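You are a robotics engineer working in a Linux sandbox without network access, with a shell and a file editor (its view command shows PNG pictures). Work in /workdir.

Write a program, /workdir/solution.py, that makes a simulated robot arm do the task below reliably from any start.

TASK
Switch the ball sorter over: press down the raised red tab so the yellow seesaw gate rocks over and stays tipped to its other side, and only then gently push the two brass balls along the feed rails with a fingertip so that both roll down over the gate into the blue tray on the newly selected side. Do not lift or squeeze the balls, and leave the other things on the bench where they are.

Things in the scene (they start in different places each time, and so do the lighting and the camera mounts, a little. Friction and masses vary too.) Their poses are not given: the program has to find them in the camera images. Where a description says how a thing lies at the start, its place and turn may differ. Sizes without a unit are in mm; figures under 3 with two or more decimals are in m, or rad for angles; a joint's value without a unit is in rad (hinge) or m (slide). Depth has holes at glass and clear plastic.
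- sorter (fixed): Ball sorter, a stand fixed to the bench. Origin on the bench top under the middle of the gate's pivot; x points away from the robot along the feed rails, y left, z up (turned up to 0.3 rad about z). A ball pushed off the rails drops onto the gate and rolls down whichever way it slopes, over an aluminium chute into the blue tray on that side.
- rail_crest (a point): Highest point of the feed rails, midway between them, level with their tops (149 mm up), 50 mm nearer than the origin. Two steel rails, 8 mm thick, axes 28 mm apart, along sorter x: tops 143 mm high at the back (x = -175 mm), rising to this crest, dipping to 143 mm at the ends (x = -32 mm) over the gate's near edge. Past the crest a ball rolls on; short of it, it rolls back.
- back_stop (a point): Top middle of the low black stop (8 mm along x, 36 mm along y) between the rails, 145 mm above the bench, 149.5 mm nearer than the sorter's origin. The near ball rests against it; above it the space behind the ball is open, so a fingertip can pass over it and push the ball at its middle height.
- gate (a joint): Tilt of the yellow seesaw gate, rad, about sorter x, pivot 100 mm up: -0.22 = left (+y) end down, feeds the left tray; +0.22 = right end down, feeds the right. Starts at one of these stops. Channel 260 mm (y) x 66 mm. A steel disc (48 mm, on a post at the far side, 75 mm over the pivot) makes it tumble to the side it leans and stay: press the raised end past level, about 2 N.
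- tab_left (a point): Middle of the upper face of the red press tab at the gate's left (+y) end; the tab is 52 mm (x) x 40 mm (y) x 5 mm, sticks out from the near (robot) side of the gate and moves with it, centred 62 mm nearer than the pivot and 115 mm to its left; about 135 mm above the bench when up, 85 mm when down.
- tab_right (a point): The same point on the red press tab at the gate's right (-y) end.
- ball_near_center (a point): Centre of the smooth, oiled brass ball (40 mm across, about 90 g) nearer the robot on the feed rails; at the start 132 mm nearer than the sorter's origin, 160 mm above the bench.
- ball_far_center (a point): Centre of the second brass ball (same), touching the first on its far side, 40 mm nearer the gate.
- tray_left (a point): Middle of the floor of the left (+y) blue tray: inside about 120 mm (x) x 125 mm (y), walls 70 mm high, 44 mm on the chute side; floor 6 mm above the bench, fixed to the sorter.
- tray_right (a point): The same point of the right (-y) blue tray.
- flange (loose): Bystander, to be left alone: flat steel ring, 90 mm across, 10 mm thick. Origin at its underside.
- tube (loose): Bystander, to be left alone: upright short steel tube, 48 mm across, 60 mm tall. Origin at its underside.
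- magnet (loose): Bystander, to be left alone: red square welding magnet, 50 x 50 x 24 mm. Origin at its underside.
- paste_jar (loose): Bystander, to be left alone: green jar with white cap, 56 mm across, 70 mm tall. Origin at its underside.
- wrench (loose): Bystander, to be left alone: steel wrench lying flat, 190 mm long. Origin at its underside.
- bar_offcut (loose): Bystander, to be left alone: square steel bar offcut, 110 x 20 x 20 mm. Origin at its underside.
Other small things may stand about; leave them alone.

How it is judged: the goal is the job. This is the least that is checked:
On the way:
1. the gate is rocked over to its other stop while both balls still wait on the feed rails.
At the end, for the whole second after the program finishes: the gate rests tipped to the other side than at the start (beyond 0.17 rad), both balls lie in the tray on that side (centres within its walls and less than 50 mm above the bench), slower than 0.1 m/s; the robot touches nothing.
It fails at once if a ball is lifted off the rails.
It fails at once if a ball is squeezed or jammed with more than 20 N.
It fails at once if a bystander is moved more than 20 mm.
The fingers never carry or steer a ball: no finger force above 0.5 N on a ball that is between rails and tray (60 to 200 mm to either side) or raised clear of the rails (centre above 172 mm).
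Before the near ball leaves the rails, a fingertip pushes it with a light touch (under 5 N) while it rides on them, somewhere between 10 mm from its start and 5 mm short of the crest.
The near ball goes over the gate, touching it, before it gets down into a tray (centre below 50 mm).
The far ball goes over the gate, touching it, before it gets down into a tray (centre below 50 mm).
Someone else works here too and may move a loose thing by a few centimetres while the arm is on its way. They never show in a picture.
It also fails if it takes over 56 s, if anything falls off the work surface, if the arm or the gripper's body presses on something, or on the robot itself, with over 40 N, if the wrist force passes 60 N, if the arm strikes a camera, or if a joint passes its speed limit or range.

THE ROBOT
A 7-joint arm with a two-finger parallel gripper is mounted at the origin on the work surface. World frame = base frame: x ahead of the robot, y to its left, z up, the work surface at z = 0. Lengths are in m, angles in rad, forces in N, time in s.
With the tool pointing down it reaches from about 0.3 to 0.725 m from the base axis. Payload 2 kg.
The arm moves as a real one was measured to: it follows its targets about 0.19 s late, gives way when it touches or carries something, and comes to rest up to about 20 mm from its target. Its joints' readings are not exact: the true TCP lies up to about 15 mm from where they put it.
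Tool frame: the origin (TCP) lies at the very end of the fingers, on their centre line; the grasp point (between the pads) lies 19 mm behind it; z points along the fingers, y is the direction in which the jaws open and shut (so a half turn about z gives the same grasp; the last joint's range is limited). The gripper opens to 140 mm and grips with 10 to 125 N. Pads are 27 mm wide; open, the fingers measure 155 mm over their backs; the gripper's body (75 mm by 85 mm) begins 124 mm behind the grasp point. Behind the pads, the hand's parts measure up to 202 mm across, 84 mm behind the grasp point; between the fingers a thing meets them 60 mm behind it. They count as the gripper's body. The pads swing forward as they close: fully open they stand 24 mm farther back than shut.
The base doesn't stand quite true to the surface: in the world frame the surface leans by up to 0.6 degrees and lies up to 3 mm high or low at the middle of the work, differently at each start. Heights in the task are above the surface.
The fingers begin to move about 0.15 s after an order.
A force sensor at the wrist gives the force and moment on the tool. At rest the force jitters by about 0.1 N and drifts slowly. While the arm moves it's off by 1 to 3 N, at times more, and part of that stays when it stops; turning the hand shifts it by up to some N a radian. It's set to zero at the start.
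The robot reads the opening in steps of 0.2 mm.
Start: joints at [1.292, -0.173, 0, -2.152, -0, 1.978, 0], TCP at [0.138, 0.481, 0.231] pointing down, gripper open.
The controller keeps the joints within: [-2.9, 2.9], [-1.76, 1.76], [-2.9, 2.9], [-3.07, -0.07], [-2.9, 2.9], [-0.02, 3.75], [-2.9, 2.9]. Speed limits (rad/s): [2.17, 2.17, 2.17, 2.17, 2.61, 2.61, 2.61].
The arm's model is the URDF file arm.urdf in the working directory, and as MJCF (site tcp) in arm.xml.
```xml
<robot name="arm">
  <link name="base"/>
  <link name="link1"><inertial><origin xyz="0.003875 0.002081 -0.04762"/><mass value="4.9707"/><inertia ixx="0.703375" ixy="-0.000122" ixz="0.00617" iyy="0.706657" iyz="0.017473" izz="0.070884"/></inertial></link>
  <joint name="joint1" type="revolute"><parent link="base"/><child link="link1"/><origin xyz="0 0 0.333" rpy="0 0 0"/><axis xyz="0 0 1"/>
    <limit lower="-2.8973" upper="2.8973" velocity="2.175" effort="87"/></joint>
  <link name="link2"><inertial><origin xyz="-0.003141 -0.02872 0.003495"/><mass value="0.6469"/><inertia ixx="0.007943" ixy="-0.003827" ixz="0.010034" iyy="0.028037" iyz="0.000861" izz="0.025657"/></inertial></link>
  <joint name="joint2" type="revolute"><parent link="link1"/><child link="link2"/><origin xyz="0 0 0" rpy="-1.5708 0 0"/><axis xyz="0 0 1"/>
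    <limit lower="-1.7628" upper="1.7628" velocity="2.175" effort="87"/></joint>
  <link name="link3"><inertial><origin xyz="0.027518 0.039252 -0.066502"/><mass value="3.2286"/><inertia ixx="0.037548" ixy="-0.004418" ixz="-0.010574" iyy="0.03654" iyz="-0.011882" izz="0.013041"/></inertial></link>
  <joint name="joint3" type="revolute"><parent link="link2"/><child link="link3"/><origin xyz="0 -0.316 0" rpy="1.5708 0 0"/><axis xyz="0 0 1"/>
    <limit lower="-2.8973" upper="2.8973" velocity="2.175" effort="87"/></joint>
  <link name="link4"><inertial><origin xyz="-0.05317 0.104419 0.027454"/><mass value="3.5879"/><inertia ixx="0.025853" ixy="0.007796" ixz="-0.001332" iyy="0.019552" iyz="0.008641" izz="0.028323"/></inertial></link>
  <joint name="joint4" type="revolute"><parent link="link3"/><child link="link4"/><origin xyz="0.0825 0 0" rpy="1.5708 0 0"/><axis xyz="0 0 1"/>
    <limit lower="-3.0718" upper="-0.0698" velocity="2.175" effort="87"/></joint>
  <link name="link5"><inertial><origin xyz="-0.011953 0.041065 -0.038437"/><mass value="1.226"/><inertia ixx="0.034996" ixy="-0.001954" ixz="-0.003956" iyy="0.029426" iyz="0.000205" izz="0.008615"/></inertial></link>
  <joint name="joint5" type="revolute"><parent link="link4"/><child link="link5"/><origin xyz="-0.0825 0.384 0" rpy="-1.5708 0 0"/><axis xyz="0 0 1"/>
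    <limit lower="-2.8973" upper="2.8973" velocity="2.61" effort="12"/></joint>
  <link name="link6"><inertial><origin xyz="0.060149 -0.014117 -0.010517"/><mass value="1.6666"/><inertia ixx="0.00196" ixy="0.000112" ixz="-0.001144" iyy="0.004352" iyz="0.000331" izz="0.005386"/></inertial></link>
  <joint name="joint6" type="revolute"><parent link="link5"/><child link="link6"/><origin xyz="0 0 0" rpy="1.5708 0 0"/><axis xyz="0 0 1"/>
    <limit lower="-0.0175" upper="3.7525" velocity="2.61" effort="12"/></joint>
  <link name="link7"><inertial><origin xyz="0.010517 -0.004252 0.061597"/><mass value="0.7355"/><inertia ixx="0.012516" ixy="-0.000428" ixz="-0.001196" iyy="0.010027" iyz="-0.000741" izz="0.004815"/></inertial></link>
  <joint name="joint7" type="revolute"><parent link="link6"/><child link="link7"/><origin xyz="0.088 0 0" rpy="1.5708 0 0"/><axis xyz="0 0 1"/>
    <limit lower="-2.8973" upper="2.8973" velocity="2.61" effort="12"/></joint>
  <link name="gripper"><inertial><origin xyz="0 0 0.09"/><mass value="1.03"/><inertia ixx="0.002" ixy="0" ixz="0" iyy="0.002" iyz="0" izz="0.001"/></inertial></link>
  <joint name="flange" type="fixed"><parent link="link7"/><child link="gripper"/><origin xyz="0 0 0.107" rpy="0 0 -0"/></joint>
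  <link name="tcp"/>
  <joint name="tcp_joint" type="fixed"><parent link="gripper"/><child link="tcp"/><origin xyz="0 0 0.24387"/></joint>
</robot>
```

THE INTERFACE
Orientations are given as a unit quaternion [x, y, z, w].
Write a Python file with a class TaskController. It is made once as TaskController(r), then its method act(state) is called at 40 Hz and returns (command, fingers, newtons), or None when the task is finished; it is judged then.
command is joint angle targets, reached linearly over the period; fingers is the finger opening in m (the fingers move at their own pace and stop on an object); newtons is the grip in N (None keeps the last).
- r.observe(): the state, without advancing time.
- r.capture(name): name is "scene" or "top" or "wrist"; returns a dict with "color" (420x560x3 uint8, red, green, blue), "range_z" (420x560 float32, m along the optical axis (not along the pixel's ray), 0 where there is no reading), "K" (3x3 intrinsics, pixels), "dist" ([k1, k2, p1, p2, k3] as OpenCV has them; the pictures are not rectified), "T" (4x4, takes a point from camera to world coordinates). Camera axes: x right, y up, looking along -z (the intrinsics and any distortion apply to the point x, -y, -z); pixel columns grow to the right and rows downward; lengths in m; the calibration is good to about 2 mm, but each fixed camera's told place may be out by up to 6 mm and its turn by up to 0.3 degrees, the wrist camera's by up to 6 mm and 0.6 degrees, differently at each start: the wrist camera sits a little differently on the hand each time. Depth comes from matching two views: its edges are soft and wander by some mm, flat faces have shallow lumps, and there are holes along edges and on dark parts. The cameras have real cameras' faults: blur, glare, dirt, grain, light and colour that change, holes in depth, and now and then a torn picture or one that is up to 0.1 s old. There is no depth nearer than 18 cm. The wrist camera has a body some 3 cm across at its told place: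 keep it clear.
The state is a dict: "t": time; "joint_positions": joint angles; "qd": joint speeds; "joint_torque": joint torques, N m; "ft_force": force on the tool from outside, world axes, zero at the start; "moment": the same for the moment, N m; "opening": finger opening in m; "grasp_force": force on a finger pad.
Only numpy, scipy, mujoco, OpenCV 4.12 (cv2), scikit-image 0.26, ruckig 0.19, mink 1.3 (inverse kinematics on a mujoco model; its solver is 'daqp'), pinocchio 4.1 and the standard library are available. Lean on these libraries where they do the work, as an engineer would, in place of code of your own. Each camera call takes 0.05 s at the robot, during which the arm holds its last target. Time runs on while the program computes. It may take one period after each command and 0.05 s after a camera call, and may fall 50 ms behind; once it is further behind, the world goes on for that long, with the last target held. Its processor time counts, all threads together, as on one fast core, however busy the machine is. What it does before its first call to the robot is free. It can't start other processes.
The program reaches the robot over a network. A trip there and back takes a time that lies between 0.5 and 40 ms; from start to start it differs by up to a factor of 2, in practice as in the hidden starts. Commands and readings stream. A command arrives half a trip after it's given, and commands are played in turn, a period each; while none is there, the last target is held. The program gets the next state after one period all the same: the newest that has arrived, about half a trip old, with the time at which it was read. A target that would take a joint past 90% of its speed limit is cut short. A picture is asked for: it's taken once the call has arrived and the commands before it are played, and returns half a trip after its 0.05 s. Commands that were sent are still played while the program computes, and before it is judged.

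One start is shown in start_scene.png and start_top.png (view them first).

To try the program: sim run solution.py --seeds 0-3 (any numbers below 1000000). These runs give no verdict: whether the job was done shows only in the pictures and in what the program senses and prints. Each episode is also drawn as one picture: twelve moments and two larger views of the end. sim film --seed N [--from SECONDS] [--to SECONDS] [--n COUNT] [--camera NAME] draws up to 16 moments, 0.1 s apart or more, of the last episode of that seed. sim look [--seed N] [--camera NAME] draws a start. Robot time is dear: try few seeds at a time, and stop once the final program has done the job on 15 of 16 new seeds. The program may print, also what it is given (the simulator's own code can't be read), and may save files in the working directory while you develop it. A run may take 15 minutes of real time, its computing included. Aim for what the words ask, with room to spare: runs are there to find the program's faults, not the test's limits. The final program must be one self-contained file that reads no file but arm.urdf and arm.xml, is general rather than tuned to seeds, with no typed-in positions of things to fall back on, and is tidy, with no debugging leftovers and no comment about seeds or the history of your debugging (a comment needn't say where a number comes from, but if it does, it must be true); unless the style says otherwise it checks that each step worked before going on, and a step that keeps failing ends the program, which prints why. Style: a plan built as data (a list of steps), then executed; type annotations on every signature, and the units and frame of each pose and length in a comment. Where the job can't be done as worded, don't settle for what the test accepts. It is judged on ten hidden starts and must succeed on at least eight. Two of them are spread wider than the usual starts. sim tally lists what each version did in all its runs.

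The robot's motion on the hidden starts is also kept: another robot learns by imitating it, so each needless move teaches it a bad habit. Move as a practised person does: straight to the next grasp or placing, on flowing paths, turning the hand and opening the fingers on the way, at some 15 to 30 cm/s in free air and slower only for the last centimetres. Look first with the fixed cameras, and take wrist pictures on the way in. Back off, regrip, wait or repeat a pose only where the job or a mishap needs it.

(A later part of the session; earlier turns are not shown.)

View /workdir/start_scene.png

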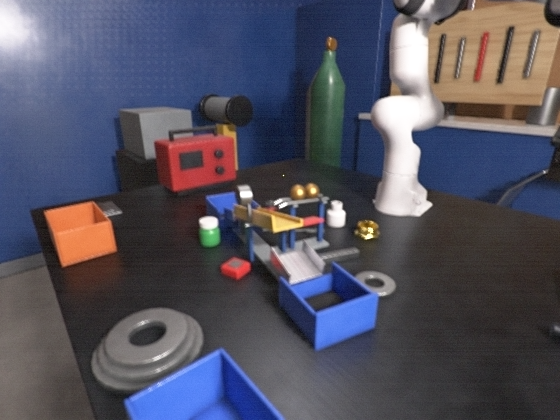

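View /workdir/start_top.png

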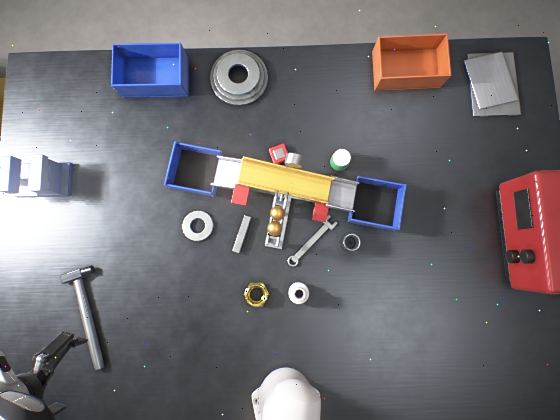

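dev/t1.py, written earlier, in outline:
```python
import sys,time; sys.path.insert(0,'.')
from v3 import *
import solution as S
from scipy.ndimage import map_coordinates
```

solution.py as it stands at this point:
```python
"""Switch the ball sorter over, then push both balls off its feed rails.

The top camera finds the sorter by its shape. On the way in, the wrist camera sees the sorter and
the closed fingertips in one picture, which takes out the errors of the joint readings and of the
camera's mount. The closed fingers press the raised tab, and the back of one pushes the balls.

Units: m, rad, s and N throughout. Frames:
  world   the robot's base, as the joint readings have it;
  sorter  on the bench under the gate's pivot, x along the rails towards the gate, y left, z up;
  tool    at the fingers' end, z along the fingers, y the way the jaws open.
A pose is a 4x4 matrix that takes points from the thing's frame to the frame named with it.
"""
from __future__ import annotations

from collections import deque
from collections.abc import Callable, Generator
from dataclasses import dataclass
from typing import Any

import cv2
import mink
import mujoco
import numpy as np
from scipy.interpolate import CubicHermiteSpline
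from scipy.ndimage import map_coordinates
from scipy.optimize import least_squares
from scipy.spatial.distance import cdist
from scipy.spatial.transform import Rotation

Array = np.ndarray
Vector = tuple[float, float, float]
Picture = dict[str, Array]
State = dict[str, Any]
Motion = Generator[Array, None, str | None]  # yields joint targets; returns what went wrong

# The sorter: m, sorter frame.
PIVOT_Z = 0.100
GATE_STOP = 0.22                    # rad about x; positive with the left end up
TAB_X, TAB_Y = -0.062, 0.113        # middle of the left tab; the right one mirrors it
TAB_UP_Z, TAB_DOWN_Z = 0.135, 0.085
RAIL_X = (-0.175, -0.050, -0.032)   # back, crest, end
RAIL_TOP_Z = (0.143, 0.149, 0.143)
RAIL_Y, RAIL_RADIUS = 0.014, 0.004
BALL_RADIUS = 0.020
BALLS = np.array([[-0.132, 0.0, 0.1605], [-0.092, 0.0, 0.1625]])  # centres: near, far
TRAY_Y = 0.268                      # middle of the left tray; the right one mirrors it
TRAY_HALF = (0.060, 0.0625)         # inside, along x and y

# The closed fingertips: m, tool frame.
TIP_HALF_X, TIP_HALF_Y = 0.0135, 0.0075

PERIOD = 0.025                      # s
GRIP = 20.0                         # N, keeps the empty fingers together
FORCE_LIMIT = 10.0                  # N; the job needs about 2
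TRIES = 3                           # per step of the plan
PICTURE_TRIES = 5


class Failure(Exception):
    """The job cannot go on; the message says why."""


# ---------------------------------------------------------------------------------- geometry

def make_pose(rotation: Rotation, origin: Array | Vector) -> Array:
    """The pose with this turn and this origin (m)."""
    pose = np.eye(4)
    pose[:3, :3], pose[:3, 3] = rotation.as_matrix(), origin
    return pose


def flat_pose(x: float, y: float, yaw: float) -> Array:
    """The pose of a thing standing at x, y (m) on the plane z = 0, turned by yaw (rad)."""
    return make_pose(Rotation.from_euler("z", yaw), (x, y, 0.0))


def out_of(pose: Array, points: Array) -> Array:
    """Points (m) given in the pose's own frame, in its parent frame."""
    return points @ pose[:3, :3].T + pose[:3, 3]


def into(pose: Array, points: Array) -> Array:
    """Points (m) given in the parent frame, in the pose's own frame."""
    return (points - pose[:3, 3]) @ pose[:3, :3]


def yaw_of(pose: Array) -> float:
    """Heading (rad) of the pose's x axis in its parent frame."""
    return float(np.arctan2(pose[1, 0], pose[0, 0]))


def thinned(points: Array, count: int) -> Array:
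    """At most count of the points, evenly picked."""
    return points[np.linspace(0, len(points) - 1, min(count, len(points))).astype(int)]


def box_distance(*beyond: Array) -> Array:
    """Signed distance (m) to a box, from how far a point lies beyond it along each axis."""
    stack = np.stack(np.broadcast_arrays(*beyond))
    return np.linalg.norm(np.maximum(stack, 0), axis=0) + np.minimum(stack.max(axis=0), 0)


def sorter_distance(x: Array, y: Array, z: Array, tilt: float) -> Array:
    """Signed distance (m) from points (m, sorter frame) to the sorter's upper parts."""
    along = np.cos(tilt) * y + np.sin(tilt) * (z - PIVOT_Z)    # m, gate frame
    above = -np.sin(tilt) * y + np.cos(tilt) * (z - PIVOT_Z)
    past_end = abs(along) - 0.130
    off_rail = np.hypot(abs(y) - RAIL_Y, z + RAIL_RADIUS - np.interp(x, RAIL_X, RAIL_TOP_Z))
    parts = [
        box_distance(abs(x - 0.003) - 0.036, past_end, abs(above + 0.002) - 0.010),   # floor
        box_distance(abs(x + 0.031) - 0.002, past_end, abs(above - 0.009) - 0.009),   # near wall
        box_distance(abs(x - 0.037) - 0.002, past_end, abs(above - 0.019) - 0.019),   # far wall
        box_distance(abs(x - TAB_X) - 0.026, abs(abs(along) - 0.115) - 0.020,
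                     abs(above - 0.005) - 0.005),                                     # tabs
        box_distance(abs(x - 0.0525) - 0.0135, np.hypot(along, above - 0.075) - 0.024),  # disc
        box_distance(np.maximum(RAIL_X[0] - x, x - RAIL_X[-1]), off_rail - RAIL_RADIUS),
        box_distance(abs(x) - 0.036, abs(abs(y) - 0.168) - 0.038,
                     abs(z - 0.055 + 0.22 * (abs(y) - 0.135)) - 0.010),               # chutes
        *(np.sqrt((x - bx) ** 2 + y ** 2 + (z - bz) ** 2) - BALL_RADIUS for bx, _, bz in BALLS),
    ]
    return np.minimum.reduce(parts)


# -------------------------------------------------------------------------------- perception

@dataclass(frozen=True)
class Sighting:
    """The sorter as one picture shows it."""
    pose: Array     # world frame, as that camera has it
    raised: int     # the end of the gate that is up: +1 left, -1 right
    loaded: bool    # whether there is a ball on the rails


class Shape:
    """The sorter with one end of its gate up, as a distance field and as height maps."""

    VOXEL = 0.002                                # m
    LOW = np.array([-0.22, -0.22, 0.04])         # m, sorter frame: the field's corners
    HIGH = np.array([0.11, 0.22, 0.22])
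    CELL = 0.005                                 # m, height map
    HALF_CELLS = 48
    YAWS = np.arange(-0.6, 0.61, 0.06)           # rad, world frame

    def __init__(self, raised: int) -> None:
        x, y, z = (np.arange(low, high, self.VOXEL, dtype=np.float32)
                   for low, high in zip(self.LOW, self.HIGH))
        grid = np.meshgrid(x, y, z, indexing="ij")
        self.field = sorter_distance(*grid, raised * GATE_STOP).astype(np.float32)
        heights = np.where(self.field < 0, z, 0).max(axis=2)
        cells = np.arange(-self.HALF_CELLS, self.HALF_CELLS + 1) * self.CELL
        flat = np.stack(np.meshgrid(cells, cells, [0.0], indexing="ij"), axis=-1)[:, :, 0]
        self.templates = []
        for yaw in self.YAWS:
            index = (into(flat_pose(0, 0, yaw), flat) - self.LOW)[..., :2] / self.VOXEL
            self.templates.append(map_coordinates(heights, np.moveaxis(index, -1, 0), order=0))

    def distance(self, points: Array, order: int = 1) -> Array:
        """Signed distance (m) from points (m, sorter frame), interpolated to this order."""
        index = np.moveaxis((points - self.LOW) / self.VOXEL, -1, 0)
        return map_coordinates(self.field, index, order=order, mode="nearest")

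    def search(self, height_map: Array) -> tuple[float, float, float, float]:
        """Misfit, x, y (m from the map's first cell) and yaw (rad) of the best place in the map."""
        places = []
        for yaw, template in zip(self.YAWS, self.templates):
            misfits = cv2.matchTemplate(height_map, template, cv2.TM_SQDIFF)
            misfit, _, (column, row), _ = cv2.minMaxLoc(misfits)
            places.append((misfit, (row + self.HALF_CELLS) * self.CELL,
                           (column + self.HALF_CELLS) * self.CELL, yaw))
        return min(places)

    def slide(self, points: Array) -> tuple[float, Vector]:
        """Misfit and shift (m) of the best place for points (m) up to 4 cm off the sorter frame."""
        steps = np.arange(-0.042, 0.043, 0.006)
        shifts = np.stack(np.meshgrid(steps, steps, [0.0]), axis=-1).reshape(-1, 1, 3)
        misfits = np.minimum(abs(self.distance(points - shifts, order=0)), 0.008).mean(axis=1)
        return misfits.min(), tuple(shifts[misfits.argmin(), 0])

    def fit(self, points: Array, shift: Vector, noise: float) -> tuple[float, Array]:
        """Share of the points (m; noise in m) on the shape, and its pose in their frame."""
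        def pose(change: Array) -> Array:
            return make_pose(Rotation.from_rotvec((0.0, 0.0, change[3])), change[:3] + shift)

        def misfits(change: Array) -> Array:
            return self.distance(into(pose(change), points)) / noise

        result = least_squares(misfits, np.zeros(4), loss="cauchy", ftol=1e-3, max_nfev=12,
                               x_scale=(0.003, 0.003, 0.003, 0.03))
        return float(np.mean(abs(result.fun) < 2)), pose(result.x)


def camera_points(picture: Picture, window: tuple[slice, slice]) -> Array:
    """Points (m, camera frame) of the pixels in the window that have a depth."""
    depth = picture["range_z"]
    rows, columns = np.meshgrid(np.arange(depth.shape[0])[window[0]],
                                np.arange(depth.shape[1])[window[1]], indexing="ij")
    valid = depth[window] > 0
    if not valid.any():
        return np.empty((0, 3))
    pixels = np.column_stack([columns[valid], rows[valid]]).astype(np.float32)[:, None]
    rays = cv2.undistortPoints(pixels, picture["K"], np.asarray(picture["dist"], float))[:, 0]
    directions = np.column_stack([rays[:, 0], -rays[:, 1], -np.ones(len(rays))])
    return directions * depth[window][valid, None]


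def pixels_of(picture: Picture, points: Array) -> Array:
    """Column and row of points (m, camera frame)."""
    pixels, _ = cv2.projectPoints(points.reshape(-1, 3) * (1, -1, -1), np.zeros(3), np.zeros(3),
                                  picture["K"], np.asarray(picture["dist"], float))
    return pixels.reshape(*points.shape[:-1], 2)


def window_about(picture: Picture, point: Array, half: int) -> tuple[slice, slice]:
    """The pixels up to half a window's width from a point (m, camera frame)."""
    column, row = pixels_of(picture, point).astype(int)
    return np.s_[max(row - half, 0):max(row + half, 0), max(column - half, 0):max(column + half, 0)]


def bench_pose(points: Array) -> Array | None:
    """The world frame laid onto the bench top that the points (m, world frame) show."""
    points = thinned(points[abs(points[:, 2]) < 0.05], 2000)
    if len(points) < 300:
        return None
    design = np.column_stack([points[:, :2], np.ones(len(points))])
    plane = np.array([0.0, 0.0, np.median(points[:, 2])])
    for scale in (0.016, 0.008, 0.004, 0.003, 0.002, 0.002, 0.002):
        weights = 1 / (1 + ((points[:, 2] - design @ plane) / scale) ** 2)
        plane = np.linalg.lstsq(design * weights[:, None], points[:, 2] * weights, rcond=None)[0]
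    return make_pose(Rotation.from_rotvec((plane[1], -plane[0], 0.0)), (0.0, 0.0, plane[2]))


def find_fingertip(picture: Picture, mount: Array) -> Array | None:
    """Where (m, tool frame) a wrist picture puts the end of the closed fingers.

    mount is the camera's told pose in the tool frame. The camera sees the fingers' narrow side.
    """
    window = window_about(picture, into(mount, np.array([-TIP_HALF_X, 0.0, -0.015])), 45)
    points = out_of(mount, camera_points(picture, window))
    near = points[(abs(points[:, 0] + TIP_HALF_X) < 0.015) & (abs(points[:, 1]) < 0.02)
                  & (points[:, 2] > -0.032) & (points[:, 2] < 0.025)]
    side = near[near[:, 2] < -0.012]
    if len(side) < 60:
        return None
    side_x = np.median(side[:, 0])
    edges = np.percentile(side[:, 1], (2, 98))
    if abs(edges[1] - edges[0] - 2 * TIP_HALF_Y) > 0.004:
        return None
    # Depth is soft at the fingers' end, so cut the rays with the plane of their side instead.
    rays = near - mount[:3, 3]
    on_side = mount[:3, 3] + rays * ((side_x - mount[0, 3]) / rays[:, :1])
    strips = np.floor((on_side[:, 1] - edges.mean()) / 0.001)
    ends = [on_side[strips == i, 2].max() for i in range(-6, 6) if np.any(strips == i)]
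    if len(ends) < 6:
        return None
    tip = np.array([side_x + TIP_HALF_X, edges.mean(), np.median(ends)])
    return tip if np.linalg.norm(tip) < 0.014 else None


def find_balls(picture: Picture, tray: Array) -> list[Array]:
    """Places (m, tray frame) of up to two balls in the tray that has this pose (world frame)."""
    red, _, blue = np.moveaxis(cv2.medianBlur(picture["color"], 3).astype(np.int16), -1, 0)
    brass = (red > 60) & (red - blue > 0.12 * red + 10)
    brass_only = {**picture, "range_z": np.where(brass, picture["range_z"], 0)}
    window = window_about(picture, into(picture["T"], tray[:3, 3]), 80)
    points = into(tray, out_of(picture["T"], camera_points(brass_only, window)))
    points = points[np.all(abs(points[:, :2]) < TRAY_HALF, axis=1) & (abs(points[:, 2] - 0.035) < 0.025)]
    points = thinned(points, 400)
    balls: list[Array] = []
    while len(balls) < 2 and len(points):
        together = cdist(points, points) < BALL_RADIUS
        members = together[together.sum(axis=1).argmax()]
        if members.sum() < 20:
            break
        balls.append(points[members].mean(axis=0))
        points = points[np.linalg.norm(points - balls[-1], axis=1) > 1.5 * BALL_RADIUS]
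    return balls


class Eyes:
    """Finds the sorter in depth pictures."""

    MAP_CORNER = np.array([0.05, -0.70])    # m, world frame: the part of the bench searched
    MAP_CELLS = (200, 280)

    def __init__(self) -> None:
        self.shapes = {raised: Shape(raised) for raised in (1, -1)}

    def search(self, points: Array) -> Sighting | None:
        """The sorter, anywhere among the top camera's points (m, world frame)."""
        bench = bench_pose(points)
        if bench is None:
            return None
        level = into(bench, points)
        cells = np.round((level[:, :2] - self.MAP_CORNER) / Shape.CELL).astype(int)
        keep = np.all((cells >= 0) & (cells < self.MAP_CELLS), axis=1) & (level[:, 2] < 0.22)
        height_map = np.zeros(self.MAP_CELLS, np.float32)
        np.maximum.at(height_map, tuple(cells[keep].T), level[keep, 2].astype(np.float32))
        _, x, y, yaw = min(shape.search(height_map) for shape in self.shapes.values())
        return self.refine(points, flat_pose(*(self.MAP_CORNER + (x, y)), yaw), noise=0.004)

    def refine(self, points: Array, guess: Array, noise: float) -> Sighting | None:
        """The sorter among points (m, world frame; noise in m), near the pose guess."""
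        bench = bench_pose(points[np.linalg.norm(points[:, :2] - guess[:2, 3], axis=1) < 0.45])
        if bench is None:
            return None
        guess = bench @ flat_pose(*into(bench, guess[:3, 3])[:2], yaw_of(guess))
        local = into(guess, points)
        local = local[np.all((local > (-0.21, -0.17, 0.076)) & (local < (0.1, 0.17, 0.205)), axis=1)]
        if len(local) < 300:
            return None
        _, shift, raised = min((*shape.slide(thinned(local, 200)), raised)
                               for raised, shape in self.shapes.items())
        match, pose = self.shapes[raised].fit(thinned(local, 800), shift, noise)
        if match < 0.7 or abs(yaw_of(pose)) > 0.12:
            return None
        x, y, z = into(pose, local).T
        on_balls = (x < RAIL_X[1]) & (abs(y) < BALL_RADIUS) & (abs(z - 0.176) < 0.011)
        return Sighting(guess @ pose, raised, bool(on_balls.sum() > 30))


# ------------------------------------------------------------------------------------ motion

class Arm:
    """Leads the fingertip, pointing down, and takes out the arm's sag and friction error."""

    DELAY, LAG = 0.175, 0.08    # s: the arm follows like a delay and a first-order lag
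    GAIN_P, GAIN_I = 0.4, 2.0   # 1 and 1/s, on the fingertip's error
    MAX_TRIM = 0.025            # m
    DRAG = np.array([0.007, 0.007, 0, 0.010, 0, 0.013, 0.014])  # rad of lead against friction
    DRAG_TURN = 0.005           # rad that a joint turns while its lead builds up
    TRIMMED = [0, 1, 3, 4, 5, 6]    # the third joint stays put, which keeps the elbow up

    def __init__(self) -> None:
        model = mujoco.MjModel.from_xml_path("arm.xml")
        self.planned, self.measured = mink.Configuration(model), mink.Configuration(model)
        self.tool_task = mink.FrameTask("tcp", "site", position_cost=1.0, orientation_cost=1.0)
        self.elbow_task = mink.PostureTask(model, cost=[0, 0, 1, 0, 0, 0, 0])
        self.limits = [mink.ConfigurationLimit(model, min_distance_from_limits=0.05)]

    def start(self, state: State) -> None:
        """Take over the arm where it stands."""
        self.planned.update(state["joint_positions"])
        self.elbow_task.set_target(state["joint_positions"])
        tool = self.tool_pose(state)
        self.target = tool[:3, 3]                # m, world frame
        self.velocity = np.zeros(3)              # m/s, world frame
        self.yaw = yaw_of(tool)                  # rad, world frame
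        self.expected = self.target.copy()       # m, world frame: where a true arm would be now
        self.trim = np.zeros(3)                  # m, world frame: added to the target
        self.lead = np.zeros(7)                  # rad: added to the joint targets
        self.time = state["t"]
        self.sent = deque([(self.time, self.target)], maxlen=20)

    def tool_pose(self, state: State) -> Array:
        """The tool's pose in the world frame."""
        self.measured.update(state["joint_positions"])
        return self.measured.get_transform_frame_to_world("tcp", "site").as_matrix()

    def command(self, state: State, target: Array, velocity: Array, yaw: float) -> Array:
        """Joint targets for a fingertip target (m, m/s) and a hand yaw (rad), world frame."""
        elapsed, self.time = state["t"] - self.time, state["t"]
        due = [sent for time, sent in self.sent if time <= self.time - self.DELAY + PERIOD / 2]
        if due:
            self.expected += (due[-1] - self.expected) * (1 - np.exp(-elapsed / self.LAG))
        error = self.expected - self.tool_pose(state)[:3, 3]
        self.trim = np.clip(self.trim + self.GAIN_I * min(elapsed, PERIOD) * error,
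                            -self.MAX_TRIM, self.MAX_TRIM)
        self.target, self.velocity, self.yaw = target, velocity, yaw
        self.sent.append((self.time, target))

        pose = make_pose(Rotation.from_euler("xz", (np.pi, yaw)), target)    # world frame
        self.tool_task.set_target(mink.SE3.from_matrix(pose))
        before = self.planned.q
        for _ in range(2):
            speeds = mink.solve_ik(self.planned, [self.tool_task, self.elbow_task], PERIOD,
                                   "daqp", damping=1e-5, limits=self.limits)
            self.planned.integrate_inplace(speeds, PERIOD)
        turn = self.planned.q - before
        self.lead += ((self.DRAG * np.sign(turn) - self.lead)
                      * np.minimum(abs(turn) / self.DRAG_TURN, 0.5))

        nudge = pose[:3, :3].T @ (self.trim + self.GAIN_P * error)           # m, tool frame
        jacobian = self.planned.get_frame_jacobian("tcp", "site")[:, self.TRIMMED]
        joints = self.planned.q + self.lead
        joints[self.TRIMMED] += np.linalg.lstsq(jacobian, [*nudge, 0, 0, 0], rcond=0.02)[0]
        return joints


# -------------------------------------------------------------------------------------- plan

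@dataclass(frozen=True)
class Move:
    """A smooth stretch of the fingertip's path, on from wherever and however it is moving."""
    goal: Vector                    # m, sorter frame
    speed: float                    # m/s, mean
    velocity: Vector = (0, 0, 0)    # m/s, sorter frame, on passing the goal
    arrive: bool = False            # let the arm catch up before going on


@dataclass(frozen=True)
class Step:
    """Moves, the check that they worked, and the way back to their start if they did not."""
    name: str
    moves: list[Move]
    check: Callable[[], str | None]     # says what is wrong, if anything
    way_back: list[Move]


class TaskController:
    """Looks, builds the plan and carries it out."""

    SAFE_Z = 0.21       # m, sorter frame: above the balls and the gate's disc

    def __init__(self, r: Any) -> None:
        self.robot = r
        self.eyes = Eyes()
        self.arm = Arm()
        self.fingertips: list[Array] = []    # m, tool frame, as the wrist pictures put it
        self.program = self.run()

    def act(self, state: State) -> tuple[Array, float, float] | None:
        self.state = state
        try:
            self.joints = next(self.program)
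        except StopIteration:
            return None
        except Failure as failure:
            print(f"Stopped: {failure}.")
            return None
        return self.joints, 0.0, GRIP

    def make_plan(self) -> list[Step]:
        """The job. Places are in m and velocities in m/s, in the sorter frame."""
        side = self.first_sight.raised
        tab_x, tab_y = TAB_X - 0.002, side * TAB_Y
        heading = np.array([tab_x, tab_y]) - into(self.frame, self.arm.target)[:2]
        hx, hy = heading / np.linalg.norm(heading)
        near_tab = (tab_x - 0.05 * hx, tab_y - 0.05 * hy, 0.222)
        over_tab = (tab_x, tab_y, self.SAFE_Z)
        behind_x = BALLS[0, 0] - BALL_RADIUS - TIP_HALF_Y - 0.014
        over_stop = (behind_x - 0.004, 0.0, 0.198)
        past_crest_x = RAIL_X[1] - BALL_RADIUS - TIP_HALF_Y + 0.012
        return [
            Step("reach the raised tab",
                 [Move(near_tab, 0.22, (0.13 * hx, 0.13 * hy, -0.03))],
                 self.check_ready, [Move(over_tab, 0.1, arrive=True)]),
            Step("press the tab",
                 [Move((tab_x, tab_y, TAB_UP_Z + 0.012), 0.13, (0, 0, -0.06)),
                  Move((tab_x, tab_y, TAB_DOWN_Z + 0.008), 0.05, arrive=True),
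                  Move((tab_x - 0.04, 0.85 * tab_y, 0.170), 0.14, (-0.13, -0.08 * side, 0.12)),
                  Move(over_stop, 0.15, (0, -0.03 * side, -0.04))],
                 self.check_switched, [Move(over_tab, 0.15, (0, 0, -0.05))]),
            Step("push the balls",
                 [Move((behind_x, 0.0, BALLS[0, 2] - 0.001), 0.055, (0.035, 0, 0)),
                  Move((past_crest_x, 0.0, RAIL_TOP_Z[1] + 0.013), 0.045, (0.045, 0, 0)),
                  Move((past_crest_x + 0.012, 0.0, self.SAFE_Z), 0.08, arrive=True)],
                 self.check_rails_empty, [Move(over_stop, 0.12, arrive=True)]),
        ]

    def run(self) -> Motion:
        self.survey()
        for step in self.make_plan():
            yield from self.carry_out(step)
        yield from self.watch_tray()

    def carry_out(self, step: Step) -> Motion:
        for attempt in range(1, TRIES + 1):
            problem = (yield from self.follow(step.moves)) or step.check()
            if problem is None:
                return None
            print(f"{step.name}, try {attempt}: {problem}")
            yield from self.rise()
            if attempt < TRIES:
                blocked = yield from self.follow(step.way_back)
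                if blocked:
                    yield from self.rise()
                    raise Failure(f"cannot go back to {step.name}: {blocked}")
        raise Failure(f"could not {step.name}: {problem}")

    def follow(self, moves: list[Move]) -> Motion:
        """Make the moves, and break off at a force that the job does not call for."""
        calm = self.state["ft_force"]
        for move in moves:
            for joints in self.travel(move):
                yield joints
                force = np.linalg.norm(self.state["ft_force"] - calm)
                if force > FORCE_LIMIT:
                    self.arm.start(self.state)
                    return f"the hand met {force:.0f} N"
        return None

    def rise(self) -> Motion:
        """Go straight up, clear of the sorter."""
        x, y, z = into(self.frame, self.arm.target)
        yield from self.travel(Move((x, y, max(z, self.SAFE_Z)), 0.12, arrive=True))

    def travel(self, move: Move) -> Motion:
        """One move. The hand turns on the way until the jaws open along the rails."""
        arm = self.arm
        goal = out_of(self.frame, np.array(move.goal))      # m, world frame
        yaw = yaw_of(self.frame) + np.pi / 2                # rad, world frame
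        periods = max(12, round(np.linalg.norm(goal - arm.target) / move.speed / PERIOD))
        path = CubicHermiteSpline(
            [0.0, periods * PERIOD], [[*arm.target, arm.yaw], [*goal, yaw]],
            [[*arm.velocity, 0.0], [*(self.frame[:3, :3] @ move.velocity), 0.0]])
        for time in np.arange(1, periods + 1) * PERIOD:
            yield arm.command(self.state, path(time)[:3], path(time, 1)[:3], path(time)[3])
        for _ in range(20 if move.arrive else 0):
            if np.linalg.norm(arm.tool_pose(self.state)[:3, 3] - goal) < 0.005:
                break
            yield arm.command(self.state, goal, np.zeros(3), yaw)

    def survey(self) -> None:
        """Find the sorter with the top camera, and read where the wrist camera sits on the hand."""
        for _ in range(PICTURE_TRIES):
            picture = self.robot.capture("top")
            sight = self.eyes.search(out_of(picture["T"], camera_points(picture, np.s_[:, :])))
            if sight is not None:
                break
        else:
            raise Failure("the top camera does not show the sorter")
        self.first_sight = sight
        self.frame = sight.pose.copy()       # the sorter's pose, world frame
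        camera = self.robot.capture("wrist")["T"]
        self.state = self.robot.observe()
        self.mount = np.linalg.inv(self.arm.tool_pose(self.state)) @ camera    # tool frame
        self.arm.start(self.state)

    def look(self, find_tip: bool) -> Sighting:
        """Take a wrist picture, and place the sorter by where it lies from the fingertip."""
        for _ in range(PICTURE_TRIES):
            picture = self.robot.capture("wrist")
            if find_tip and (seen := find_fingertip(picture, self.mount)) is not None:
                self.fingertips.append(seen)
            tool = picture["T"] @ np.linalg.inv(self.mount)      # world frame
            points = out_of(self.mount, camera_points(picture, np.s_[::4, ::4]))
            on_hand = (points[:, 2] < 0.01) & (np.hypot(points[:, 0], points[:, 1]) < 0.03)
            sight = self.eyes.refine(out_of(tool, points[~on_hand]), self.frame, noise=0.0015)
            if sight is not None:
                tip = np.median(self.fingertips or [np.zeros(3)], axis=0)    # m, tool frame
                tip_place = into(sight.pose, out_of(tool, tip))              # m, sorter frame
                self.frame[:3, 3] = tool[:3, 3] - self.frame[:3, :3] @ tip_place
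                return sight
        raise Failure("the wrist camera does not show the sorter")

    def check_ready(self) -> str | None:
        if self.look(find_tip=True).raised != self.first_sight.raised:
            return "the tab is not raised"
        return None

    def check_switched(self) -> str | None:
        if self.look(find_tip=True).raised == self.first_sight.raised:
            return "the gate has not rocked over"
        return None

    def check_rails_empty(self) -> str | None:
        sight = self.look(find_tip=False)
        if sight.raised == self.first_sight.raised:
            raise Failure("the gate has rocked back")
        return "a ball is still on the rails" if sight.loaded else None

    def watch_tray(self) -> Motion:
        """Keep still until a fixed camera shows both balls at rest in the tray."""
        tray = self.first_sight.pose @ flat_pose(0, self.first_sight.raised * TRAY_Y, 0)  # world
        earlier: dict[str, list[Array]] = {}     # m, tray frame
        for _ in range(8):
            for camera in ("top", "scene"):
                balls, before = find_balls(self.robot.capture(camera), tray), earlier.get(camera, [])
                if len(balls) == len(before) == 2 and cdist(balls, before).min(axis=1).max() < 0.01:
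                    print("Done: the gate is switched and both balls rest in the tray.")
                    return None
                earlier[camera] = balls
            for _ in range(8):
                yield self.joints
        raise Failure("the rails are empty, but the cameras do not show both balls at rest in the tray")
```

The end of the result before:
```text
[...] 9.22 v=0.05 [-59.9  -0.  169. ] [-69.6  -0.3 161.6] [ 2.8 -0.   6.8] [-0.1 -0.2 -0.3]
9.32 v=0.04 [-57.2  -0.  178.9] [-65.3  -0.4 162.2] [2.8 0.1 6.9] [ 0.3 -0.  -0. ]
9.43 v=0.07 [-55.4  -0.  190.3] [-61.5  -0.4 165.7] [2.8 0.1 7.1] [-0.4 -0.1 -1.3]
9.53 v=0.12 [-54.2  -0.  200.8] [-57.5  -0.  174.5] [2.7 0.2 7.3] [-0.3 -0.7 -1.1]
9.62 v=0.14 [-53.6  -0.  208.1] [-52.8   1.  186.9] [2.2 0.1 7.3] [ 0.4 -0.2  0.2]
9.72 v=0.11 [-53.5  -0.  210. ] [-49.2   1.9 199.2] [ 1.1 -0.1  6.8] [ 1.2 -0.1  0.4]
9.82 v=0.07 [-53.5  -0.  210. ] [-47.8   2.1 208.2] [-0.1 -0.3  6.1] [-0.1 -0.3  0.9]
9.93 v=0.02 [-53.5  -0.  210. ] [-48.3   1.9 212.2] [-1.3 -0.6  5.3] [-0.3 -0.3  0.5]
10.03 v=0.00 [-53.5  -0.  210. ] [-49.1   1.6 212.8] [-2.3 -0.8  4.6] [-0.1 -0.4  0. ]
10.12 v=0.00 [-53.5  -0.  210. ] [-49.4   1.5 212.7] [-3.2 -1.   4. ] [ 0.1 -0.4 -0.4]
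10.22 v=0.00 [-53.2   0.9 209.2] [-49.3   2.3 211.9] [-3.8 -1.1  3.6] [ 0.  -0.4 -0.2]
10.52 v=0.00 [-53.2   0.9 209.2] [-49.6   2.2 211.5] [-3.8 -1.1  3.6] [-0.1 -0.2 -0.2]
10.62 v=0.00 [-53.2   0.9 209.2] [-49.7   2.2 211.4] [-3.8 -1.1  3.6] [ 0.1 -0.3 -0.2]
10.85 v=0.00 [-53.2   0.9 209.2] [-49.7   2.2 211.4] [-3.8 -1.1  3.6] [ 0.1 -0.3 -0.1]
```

```bash
cd /workdir; cat > dev/v6.py <<'E'
import sys; sys.path.insert(0,'.')
from t1 import *
rows=[]
for sd in sys.argv[1:]:
    log,pics,F0,side,M=pickle.load(open(f'dev/r{sd}.pkl','rb'))
    d=dict(pics[3][1]); d['T']=M; P,ok=cloud(d); q=P[ok&(P[...,2]<.02)]
    sl=np.s_[215:295,250:330]; z=d['range_z'][sl]
    rows.append(np.hstack([cv2.resize(x,(300,300),interpolation=cv2.INTER_NEAREST) for x in (d['color'][sl][...,::-1],hcol(z,z>0,.17,.26))]+[scat(q[:,0],q[:,2],(-40,10),(-40,10),6),scat(q[:,1],q[:,2],(-20,30),(-40,10),6)]))
    for p in pics[2:4]:
        tip=S.find_fingertip(p[1],M)
        if tip is not None: print(sd,(tip*1e3).round(1),coledge(p[1],M,tip))
    F=log[-1][4]; out=[]
    for l in log:
        x=S.into(l[4],l[5])*1e3
        if 131<x[2]<147 and l[0]['t']<4.3: out.append(f"{x[2]-110.25-.2236*(abs(x[1])+13.5):.1f}:{l[0]['ft_force'][2]:.1f}")
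    print(' '.join(out))
cv2.imwrite('dev/d.png',np.vstack(rows))
E
python dev/v6.py 0 1 2 5 6 7
```

View /workdir/dev/d.png

```text
init 5.522221326828003
0 [ 3.  -1.7 -3.7] (np.float64(-4.6), 138)
0 [ 3.1 -0.9 -5.4] (np.float64(-2.9), 58)
8.6:-0.0 6.2:-0.8 4.0:-1.0 2.1:4.0 0.5:-1.1 -0.9:-0.6 -2.0:-0.9 -3.0:-0.8 -3.8:-0.6 -4.6:-0.1 -5.3:-0.2 -6.0:1.2 -6.7:-0.1 -7.4:1.8
1 [ 1.8  4.4 -2.8] (np.float64(-4.9), 17)
1 [ 1.6  4.3 -4.4] (np.float64(-5.4), 23)
6.9:-1.1 4.7:-0.8 2.8:-0.9 1.2:3.8 -0.1:-0.5 -1.3:2.9 -2.2:-0.4 -3.0:2.8 -3.7:-0.5 -4.4:0.8 -5.0:0.9
2 [ 4.1 -1.2 -2.1] (np.float64(-0.4), 47)
2 [ 4.  -1.4 -2.4] (np.float64(-1.6), 32)
7.0:-0.9 5.2:-0.7 3.6:2.2 2.5:-0.2 1.4:1.0 0.6:0.2 -0.1:3.5 -0.7:0.6 -1.4:3.1 -2.1:1.1 -2.9:0.8 -3.8:2.5 -4.8:2.3 -6.0:1.0 -7.3:1.1
6.9:-0.5 5.0:-0.7 3.4:-0.3 2.1:1.9 1.0:-0.7 0.1:2.4 -0.7:-0.0 -1.4:1.7 -2.0:1.1 -2.7:0.4 -3.4:1.5 -4.3:2.0 -5.2:0.9 -6.3:1.0
6 [-0.3 -2.  -8.8] (np.float64(-7.9), 53)
6 [-0.1 -3.7 -8.2] (np.float64(10.2), 57)
8.4:-0.2 5.7:-0.3 3.3:7.0 1.5:0.1 -0.1:-0.3 -1.5:3.8 -2.4:-0.3 -3.2:-0.2 -3.9:0.6 -4.4:0.2 -4.9:1.2 -5.4:0.5 -6.0:0.7 -6.6:2.9 -7.4:0.8
7 [ 0.2  1.1 -5. ] (np.float64(-2.5), 118)
7 [ 0.2  0.1 -3.1] (np.float64(-4.3), 84)
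6.4:-1.3 3.9:-1.4 1.8:-0.3 0.1:-0.5 -1.4:-0.6 -2.5:-0.8 -3.5:-0.4 -4.4:3.5 -5.1:-0.0 -5.8:3.0 -6.4:0.2 -7.1:3.4
```

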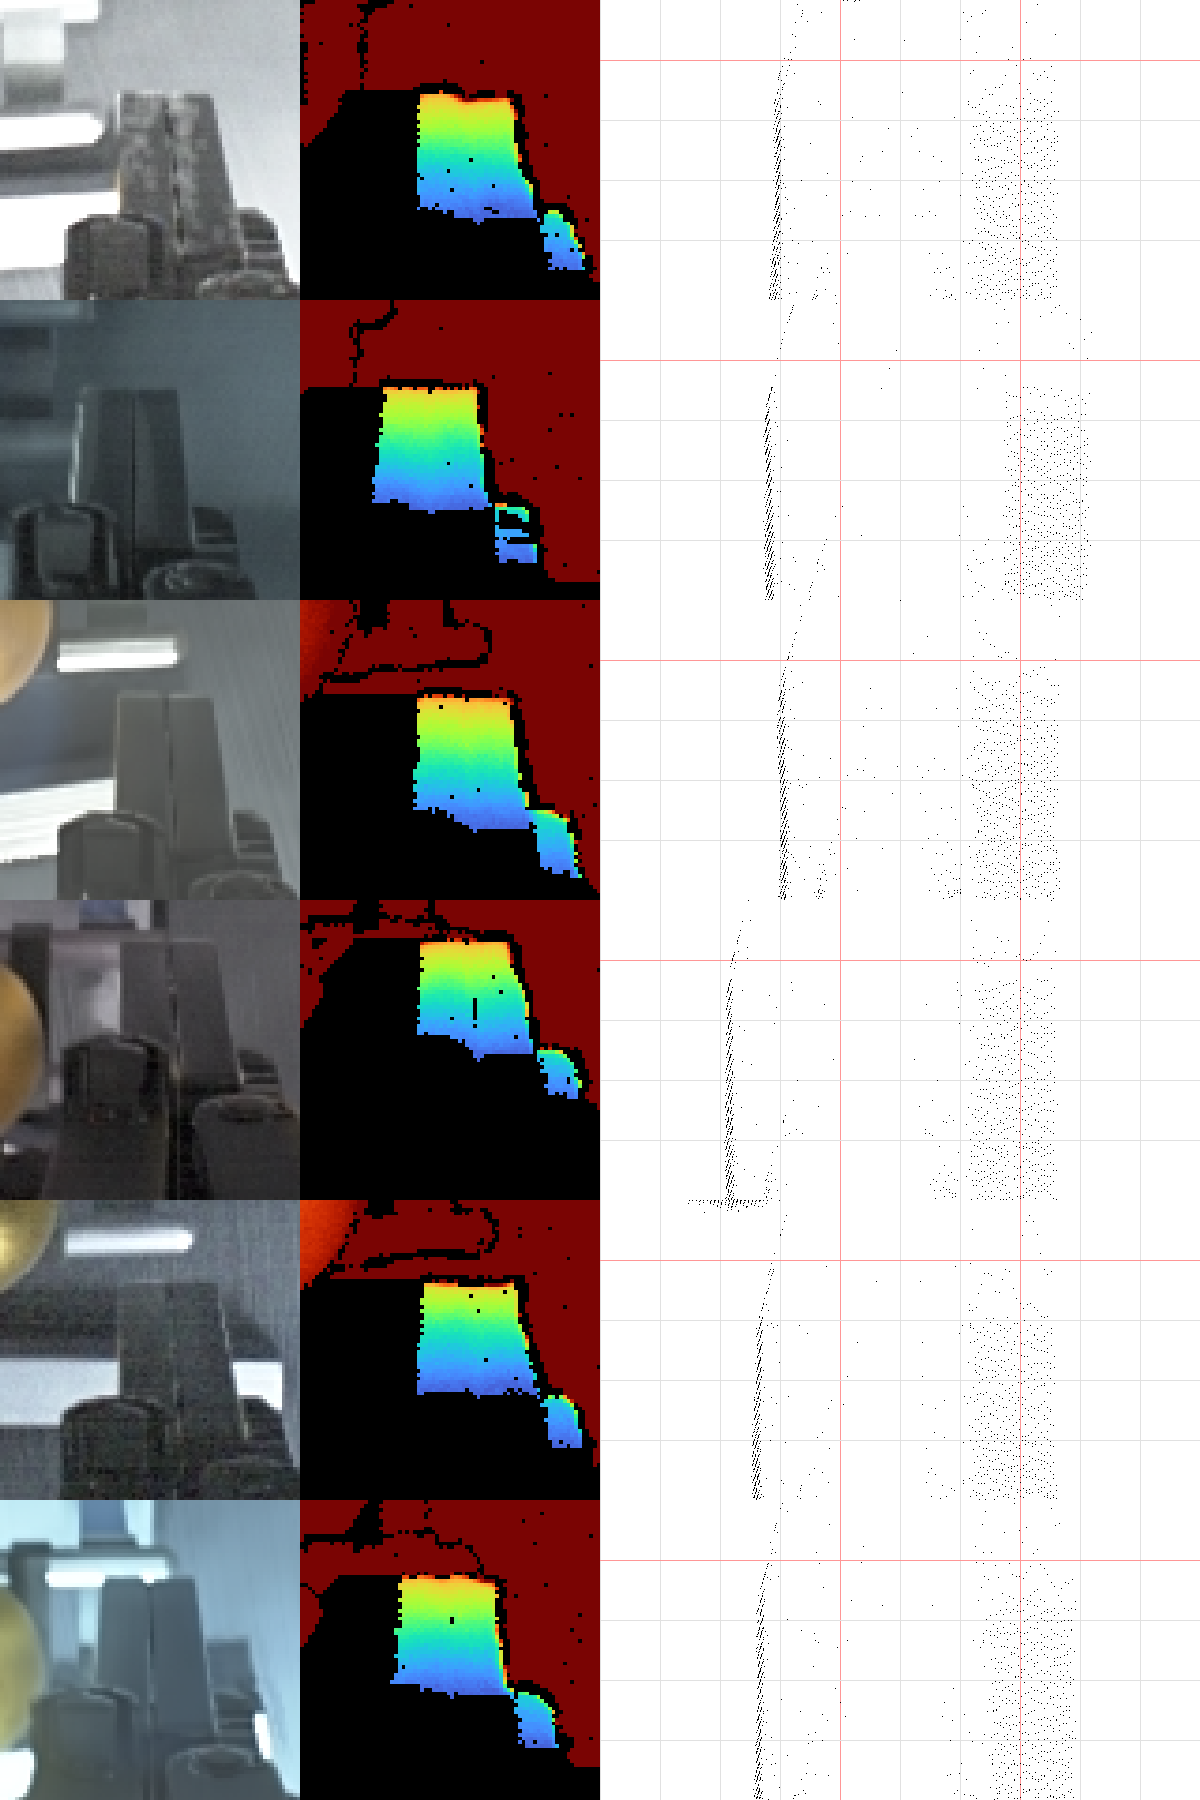

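```bash
cd /workdir; python - <<'E'
s=open('solution.py').read()
def rep(a,b):
    global s
    assert s.count(a)==1,a
    s=s.replace(a,b)
rep("TIP_HALF_X, TIP_HALF_Y = 0.0135, 0.0075\n","TIP_HALF_X, TIP_HALF_Y = 0.0135, 0.0075\nTIP_UNSEEN = 0.003                  # how much farther they reach than a depth picture shows\n")
rep("edges = np.percentile(side[:, 1], (2, 98))","edges = np.percentile(side[abs(side[:, 0] - side_x) < 0.0015, 1], (2, 98))")
rep("edges.mean(), np.median(ends)])","edges.mean(), np.median(ends) + TIP_UNSEEN])")
rep("    side_x = np.median(side[:, 0])\n","    side_x = np.percentile(side[:, 0], 50, method=\"nearest\")\n")
rep("TAB_UP_Z + 0.012), 0.13, (0, 0, -0.06))","TAB_UP_Z + 0.017), 0.115, (0, 0, -0.06))")
rep("TAB_DOWN_Z + 0.008), 0.05, arrive=True)","TAB_DOWN_Z + 0.008), 0.055, arrive=True)")
rep('''        calm = self.state["ft_force"]
''','''        calm = self.state["ft_force"]       # N, world frame
        forces = deque([0.0] * 3, maxlen=3)
''')
rep('''                force = np.linalg.norm(self.state["ft_force"] - calm)
                if force > FORCE_LIMIT:
                    self.arm.start(self.state)
                    return f"the hand met {force:.0f} N"
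''','''                forces.append(np.linalg.norm(self.state["ft_force"] - calm))
                if np.median(forces) > FORCE_LIMIT:
                    self.arm.start(self.state)
                    return f"the hand met {np.median(forces):.0f} N"
''')
rep('''    SAFE_Z = 0.21       # m, sorter frame: above the balls and the gate's disc
''','''    SAFE_Z = 0.21           # m, sorter frame: above the balls and the gate's disc

    state: State            # the newest
    joints: Array           # rad: the newest targets
    first_sight: Sighting   # from the top camera
    frame: Array            # the sorter's pose in the world frame, set right by each wrist picture
    mount: Array            # the wrist camera's told pose in the tool frame
''')
rep("sight.pose.copy()       # the sorter's pose, world frame","sight.pose.copy()")
rep('@ camera    # tool frame','@ camera')
rep('camera = self.robot.capture("wrist")["T"]','camera = self.robot.capture("wrist")["T"]    # world frame')
open('solution.py','w').write(s)
E
python dev/v6.py 0 1 2 5 6 7 | grep '\['
cat > dev/fault.py <<'E'

import dataclasses as _d
_B2=TaskController
class TaskController(_B2):
    n=0
    def follow(s,moves):
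        s.n+=1; moves=list(moves)
        def sh(i,d): moves[i]=_d.replace(moves[i],goal=tuple(np.add(moves[i].goal,d)))
        if s.n==2: sh(1,(0,0,.035))
        if s.n==4: sh(1,(0,0,-.04))
        if s.n==7: sh(1,(-.028,0,0)); sh(2,(-.045,0,0))
        return (yield from super().follow(moves))
E
cat solution.py dev/wrap.py dev/fault.py > dev/faulty.py; sim run dev/faulty.py --seeds 3
```

```text
0 [ 3.  -0.9 -0.7] (np.float64(-4.6), 141)
0 [ 3.1 -0.5 -2.4] (np.float64(-3.1), 53)
1 [1.8 4.8 1.2] (np.float64(-4.9), 16)
1 [ 1.6  4.8 -1.4] (np.float64(-5.4), 23)
2 [ 4.1 -0.4  0.9] (np.float64(-0.2), 50)
2 [ 4.  -0.4  1.6] (np.float64(-1.6), 31)
5 [-4.8 -0.8  1.4] (np.float64(1.1), 68)
5 [-4.9 -1.   1. ] (np.float64(-1.0), 28)
6 [-0.3 -0.9 -5.8] (np.float64(-7.9), 47)
6 [-0.1 -1.1 -5.2] (np.float64(10.3), 73)
7 [ 0.2  2.1 -2. ] (np.float64(-2.4), 126)
7 [ 0.2  2.1 -0.1] (np.float64(-4.2), 96)
seed 3: ran (24.42 s)
  peaks (forces smoothed over 0.04 s; joint_speed as a share of its limit): {'wrist_N': 14.12, 'joint_speed': 0.35}
  printed:
    look t=3.35 n=3 raised=-1 loaded=False dyaw=0.004 shift [ 3.4 -1.5  5.4] tip [[-0.8  1.  -3.5]] 1
    look t=5.91 n=4 raised=-1 loaded=True dyaw=0.002 shift [ 4.3 -0.5  4.8] tip [[-0.8  1.  -3.6]] 2
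    press the tab, try 1: the gate has not rocked over
    press the tab, try 2: the hand met 12 N
    look t=13.60 n=5 raised=1 loaded=True dyaw=0.002 shift [ 4.2 -0.6  4.9] tip [[-0.8  1.4 -1.6]] 3
    look t=17.24 n=6 raised=1 loaded=True dyaw=0.003 shift [ 4.2 -1.2  5.7] tip [[-0.8  1.4 -1.6]] 3
    push the balls, try 1: a ball is still on the rails
    look t=22.66 n=7 raised=1 loaded=False dyaw=0.001 shift [ 4.1 -1.4  6.1] tip [[-0.8  1.4 -1.6]] 3
    Done: the gate is switched and both balls rest in the tray.
    sorter [ 0.645 -0.016 -0.002] 0.06 -1
seed 3 drawn, picture: /workdir/pics/film_16_3.png
1 run
```

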